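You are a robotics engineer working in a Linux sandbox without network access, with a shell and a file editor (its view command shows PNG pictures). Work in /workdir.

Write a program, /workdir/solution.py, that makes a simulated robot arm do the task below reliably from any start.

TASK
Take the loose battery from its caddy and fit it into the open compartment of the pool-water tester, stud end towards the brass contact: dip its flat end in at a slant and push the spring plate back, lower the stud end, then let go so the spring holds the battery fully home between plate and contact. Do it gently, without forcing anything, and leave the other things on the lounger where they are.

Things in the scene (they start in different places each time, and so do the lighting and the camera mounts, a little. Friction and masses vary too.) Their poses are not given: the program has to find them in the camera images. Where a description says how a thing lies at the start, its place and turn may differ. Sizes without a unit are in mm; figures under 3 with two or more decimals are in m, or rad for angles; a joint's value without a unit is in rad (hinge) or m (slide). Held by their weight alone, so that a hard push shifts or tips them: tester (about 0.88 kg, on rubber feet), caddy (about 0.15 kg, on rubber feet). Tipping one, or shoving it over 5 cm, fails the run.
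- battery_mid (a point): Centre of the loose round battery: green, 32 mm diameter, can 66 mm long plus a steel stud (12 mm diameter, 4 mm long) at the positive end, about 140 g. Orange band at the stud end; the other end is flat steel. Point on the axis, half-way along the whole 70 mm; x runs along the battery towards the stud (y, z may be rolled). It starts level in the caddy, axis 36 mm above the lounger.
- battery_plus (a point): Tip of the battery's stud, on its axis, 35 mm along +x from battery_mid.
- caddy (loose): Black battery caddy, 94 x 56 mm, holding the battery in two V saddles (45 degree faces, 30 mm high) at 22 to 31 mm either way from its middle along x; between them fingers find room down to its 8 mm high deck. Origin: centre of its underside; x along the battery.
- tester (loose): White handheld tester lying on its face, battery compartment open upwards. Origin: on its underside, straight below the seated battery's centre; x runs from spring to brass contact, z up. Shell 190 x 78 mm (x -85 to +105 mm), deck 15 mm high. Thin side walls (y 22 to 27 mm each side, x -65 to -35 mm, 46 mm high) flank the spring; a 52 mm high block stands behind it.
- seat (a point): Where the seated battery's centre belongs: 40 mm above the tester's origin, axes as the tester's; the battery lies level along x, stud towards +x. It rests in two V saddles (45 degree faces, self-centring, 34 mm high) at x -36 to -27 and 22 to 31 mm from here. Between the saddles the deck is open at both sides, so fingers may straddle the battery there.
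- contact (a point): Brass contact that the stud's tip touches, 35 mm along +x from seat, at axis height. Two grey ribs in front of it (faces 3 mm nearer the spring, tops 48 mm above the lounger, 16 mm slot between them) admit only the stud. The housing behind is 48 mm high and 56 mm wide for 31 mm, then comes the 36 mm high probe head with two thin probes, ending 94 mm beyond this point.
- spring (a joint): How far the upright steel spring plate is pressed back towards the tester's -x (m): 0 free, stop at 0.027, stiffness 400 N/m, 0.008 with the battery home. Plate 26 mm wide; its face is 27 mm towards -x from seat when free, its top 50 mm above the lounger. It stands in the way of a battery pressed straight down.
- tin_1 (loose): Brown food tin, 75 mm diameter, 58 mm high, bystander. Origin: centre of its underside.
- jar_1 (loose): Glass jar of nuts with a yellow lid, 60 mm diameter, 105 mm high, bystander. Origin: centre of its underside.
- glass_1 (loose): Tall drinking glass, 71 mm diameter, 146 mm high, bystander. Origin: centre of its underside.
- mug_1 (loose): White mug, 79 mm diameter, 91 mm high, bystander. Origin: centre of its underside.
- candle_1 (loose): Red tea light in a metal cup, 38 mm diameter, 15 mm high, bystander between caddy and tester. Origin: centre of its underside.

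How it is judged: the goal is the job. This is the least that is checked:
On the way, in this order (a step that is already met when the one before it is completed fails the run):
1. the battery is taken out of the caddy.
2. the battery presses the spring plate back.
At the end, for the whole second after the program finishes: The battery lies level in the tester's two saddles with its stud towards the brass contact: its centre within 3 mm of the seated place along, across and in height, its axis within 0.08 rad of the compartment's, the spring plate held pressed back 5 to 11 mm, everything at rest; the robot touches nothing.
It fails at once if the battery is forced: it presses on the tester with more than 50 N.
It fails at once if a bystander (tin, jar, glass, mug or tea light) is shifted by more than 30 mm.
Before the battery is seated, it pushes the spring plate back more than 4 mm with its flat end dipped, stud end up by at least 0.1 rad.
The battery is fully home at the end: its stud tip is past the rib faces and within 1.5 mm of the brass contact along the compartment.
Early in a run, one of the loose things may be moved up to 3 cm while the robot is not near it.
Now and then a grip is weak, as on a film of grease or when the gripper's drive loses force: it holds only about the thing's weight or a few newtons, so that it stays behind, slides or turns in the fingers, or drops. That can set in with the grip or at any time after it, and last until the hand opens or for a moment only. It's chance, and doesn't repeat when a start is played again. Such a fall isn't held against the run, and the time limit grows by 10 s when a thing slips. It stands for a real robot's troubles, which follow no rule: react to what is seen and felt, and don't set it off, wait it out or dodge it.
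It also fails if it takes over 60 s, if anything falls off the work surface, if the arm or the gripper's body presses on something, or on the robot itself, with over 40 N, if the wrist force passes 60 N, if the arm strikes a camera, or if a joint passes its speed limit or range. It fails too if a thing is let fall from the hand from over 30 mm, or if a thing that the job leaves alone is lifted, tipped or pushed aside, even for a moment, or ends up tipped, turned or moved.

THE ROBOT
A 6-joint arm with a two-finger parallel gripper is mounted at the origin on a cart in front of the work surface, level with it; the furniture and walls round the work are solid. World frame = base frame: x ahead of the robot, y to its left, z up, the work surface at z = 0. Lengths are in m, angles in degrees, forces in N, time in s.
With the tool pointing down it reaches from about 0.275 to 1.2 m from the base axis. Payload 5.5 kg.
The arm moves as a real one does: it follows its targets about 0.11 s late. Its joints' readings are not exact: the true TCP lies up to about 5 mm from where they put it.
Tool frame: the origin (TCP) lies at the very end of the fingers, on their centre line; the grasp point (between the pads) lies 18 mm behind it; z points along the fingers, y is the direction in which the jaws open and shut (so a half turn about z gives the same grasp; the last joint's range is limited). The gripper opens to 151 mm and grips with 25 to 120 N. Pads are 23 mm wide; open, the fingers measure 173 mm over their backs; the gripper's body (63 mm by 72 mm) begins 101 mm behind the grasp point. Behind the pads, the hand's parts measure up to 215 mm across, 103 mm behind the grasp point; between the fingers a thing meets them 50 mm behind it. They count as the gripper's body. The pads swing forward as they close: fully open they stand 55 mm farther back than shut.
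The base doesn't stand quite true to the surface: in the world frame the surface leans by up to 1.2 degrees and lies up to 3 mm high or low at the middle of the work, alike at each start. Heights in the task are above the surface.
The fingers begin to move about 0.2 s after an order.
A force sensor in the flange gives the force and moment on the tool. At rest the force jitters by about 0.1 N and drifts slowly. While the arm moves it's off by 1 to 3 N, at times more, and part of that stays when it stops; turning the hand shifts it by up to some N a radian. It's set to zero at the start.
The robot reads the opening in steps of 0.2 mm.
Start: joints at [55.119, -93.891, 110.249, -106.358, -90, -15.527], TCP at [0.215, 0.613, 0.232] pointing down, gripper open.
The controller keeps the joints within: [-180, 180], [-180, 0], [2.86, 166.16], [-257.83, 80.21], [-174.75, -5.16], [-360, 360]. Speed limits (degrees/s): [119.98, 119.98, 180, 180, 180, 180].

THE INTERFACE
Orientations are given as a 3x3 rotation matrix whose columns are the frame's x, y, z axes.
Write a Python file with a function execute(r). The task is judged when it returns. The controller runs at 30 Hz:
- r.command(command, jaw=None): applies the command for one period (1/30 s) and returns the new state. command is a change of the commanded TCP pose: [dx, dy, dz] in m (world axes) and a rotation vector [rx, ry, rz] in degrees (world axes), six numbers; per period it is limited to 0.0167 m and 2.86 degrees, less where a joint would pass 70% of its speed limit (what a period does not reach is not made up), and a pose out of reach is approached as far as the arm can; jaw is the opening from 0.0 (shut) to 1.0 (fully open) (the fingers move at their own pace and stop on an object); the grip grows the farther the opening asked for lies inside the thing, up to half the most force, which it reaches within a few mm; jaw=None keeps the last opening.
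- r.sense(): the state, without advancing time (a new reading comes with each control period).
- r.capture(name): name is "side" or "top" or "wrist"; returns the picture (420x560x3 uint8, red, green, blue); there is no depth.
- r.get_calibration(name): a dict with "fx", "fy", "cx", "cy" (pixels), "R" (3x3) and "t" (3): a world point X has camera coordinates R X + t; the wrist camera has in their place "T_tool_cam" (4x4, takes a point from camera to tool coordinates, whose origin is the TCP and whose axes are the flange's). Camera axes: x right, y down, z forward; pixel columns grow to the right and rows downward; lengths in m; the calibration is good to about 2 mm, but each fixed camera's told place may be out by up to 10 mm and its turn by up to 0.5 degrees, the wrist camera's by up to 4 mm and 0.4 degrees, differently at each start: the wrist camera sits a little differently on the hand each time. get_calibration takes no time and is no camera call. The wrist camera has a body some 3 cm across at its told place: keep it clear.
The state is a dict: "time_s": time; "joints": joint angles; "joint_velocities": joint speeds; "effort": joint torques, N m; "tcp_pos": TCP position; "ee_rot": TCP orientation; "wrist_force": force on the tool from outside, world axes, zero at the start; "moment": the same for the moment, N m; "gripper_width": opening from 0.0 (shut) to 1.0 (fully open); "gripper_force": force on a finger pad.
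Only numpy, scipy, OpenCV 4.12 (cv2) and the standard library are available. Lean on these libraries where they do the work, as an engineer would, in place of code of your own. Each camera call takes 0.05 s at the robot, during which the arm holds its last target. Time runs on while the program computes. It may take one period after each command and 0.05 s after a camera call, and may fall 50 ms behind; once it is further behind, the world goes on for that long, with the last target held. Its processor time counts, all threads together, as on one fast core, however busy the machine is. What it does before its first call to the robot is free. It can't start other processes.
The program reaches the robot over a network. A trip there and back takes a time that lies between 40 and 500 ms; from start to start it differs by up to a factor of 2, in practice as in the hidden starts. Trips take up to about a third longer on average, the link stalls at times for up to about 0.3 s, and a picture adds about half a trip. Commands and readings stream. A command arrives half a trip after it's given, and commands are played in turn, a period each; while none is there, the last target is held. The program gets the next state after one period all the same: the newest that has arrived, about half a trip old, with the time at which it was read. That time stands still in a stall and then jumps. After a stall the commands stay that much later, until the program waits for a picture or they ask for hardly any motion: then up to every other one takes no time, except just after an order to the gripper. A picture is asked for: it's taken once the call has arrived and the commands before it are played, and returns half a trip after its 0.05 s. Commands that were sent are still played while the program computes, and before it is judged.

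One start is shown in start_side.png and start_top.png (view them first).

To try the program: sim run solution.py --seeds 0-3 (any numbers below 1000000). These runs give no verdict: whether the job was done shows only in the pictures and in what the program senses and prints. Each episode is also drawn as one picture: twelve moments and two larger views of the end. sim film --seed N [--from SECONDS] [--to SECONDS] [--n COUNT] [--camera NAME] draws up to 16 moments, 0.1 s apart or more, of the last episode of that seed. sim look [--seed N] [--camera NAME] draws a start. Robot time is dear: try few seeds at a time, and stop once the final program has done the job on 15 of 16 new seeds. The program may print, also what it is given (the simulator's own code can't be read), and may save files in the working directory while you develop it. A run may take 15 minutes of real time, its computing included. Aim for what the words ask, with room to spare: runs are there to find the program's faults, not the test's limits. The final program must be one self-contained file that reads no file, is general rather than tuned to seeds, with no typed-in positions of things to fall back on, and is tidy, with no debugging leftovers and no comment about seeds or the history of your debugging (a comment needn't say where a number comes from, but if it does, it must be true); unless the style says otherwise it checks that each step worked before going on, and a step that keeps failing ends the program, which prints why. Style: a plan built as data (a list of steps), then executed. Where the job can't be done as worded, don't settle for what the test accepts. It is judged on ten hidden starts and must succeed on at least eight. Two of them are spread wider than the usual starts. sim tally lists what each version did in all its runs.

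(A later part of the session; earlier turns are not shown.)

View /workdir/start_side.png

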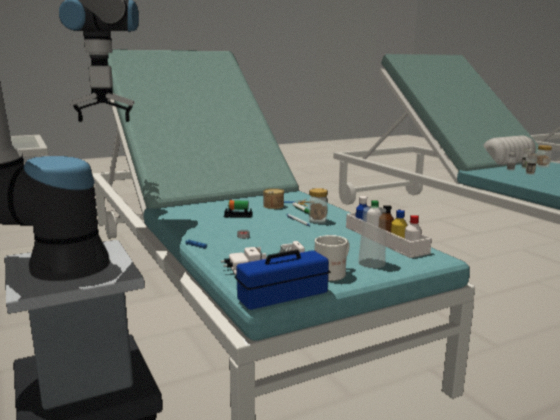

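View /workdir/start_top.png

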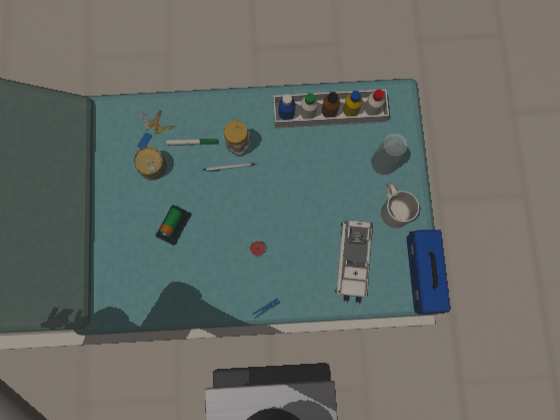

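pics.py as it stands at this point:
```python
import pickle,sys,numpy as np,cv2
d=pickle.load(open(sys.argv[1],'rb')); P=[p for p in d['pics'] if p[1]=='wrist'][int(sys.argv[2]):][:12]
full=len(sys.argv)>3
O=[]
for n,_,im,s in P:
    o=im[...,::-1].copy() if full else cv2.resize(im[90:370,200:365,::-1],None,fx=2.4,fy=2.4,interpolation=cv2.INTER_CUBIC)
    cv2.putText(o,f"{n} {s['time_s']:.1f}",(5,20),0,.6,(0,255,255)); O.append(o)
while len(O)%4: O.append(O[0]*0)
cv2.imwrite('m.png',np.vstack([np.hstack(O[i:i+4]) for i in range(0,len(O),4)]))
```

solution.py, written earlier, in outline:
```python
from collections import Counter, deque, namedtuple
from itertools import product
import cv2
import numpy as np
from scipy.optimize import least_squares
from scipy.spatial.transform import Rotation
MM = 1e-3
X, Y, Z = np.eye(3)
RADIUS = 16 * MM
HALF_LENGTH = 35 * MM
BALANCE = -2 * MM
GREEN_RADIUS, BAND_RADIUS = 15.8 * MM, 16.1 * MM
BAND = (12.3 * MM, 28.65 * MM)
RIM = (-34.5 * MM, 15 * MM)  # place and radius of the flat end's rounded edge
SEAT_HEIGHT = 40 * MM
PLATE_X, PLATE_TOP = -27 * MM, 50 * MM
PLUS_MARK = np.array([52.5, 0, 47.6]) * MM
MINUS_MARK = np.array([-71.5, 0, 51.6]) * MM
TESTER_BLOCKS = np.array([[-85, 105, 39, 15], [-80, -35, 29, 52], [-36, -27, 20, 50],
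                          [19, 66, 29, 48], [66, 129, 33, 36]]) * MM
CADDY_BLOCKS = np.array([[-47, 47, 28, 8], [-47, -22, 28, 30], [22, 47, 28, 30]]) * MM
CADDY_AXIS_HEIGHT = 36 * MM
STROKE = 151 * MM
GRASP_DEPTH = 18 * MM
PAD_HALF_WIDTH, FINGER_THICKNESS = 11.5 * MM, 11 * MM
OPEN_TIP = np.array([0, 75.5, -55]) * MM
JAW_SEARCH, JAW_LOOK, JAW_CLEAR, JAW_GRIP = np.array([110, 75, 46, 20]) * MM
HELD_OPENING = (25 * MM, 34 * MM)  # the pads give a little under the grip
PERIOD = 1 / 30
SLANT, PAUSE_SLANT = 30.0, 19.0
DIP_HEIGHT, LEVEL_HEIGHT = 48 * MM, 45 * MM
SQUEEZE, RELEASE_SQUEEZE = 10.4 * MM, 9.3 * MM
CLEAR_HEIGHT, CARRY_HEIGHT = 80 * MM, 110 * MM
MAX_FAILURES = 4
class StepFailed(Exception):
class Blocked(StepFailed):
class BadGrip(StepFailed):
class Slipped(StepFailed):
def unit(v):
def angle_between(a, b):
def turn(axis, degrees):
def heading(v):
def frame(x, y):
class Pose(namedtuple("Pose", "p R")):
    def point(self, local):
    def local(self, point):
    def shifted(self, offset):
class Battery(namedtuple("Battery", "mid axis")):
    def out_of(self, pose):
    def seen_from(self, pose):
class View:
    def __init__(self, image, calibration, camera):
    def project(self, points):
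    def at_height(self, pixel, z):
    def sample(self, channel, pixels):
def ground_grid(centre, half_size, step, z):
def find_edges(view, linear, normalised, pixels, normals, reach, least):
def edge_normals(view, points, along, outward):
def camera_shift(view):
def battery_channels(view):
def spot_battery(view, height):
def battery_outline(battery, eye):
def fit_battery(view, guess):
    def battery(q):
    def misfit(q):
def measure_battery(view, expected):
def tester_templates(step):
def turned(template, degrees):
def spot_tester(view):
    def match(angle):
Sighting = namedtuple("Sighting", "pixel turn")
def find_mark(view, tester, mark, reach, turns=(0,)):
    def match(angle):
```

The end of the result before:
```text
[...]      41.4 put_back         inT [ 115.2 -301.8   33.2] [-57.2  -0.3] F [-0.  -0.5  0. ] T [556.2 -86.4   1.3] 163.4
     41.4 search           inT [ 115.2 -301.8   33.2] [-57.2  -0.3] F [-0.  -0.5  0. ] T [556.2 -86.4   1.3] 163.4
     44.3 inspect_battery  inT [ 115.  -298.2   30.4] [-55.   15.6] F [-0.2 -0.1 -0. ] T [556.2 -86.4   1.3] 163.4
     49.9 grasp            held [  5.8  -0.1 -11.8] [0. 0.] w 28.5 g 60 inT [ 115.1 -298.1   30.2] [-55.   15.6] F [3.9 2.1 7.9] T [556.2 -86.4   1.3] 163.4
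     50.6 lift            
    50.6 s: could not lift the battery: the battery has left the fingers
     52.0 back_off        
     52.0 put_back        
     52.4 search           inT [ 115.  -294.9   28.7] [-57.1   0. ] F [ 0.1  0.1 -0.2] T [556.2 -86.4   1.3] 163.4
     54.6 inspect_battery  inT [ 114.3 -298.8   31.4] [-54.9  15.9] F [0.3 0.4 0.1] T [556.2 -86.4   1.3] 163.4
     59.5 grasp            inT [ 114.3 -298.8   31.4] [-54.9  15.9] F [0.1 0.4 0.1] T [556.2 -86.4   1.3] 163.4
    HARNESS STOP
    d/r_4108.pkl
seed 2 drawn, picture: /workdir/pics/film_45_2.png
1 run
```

```bash
cd /workdir; python3 pics.py d/r_c64b.pkl 4; python3 -c "
import cv2;cv2.imwrite('m2.png',cv2.imread('m.png')[:672])"; python3 pics.py d/r_4108.pkl 6; cp d/r_c64b.pkl d/f1.pkl; cp d/r_4108.pkl d/f2.pkl;cp d/r_c015.pkl d/f3.pkl
```

View /workdir/m2.png

View /workdir/m.png

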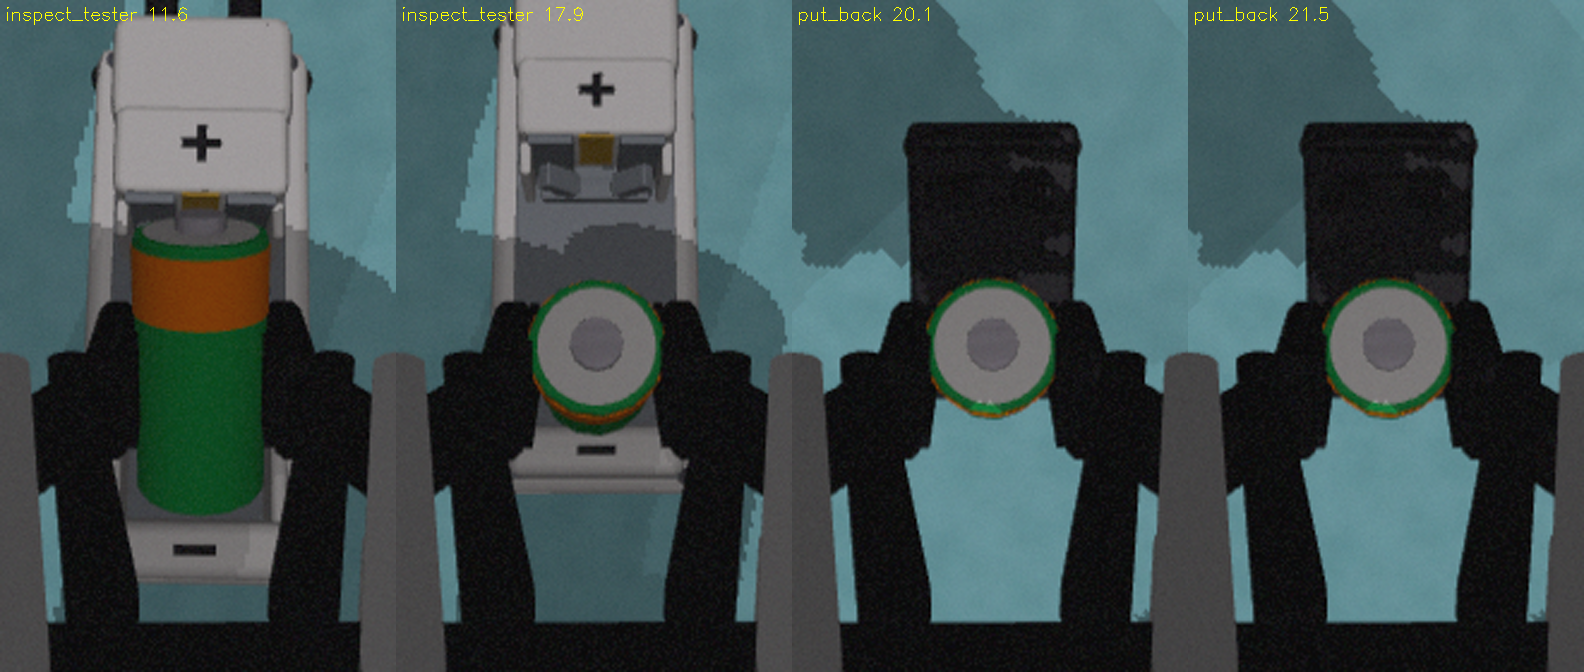

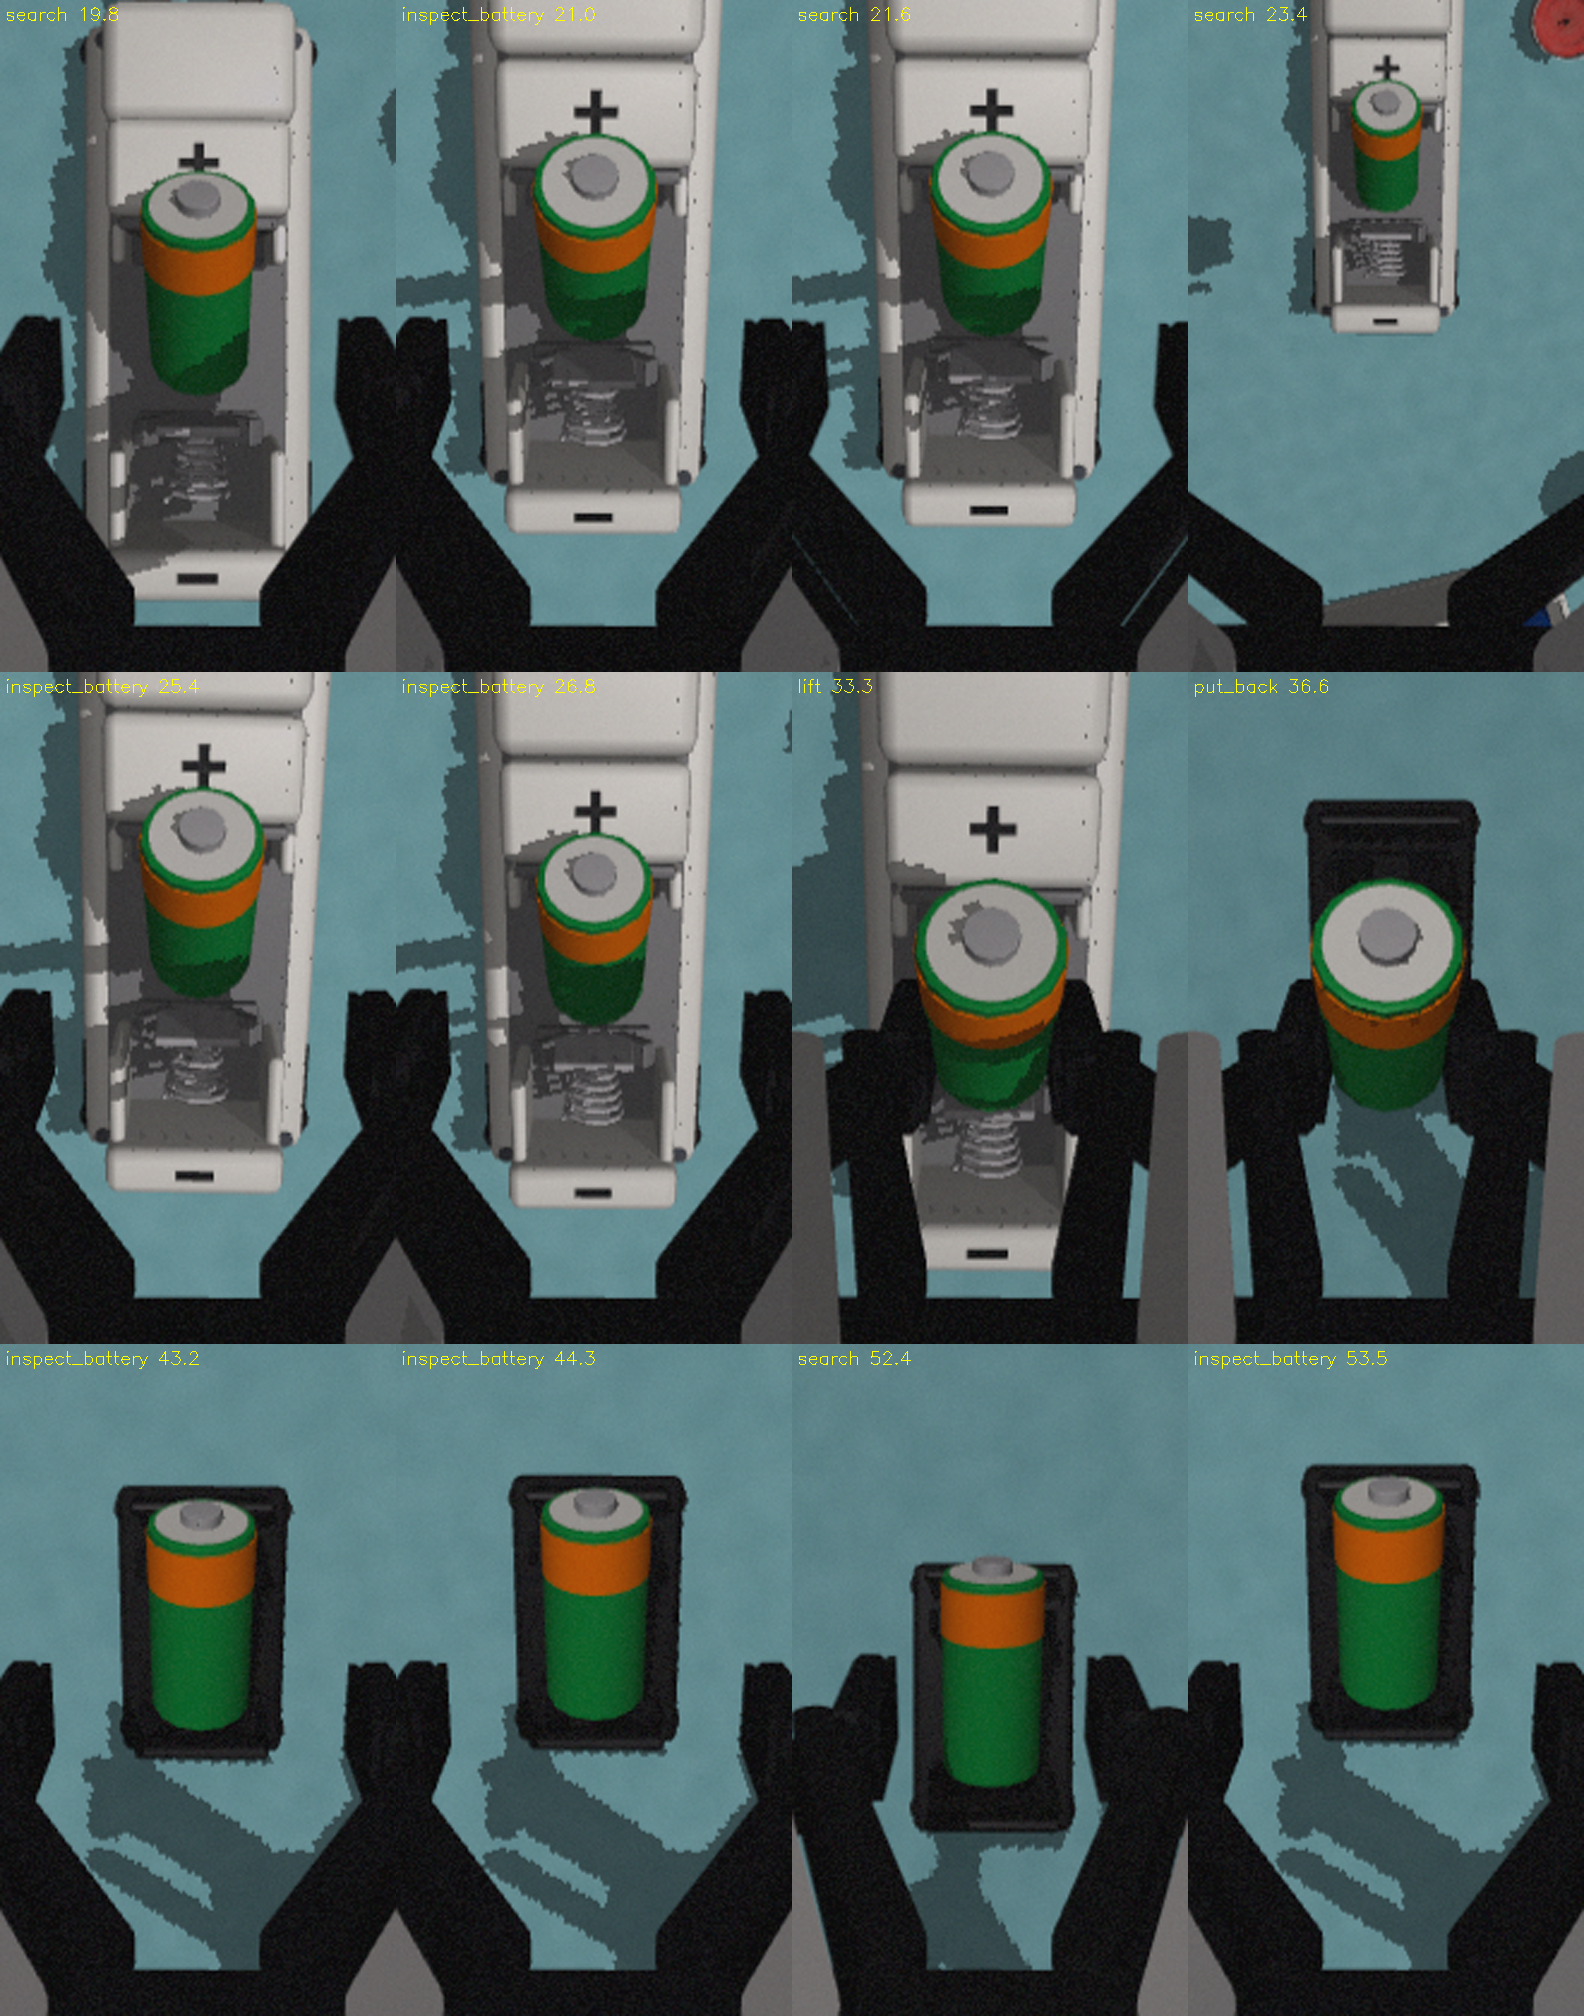

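```bash
cd /workdir; cat > t5.py <<'E'
from solution import *
import pickle
d=pickle.load(open('d/c_4108.pkl','rb')); c=d['cal']; T=c['T_tool_cam']; M=Pose(T[:3,3],T[:3,:3]); M=M.shifted(camera_shift(View(d['pics'][0][2],c,M)))
P=[p for p in d['pics'] if p[0]=='views']; t=Pose(np.array([.5555,-.0862,.001]),turn(Z,163.4)); rows=[]
for z in (42,46):
    O=[]
    for i in (6,4,5,7,9):
        _,_,im,s=P[i]; v=View(im,c,Pose(s['tcp_pos']+s['ee_rot']@M.p,s['ee_rot']@M.R)); tt=tester_at_plus(v,t,find_mark(v,t,PLUS_MARK,.01))
        x,y=np.meshgrid(np.arange(5,45,.125),np.arange(-35,35,.125))
        o=v.sample(v.image,v.project(tt.point(np.dstack([x,y,0*x+z])*MM)))[...,::-1].astype('uint8').copy()
        for k in (20,30): cv2.line(o,((k-5)*8,0),((k-5)*8,560),(0,0,255))
        for k in (-27,-22,22,27): cv2.line(o,(0,(k+35)*8),(320,(k+35)*8),(0,255,0))
        O.append(o)
    rows.append(np.hstack(O))
cv2.imwrite('m.png',np.vstack(rows))
E
python3 t5.py
```

View /workdir/m.png

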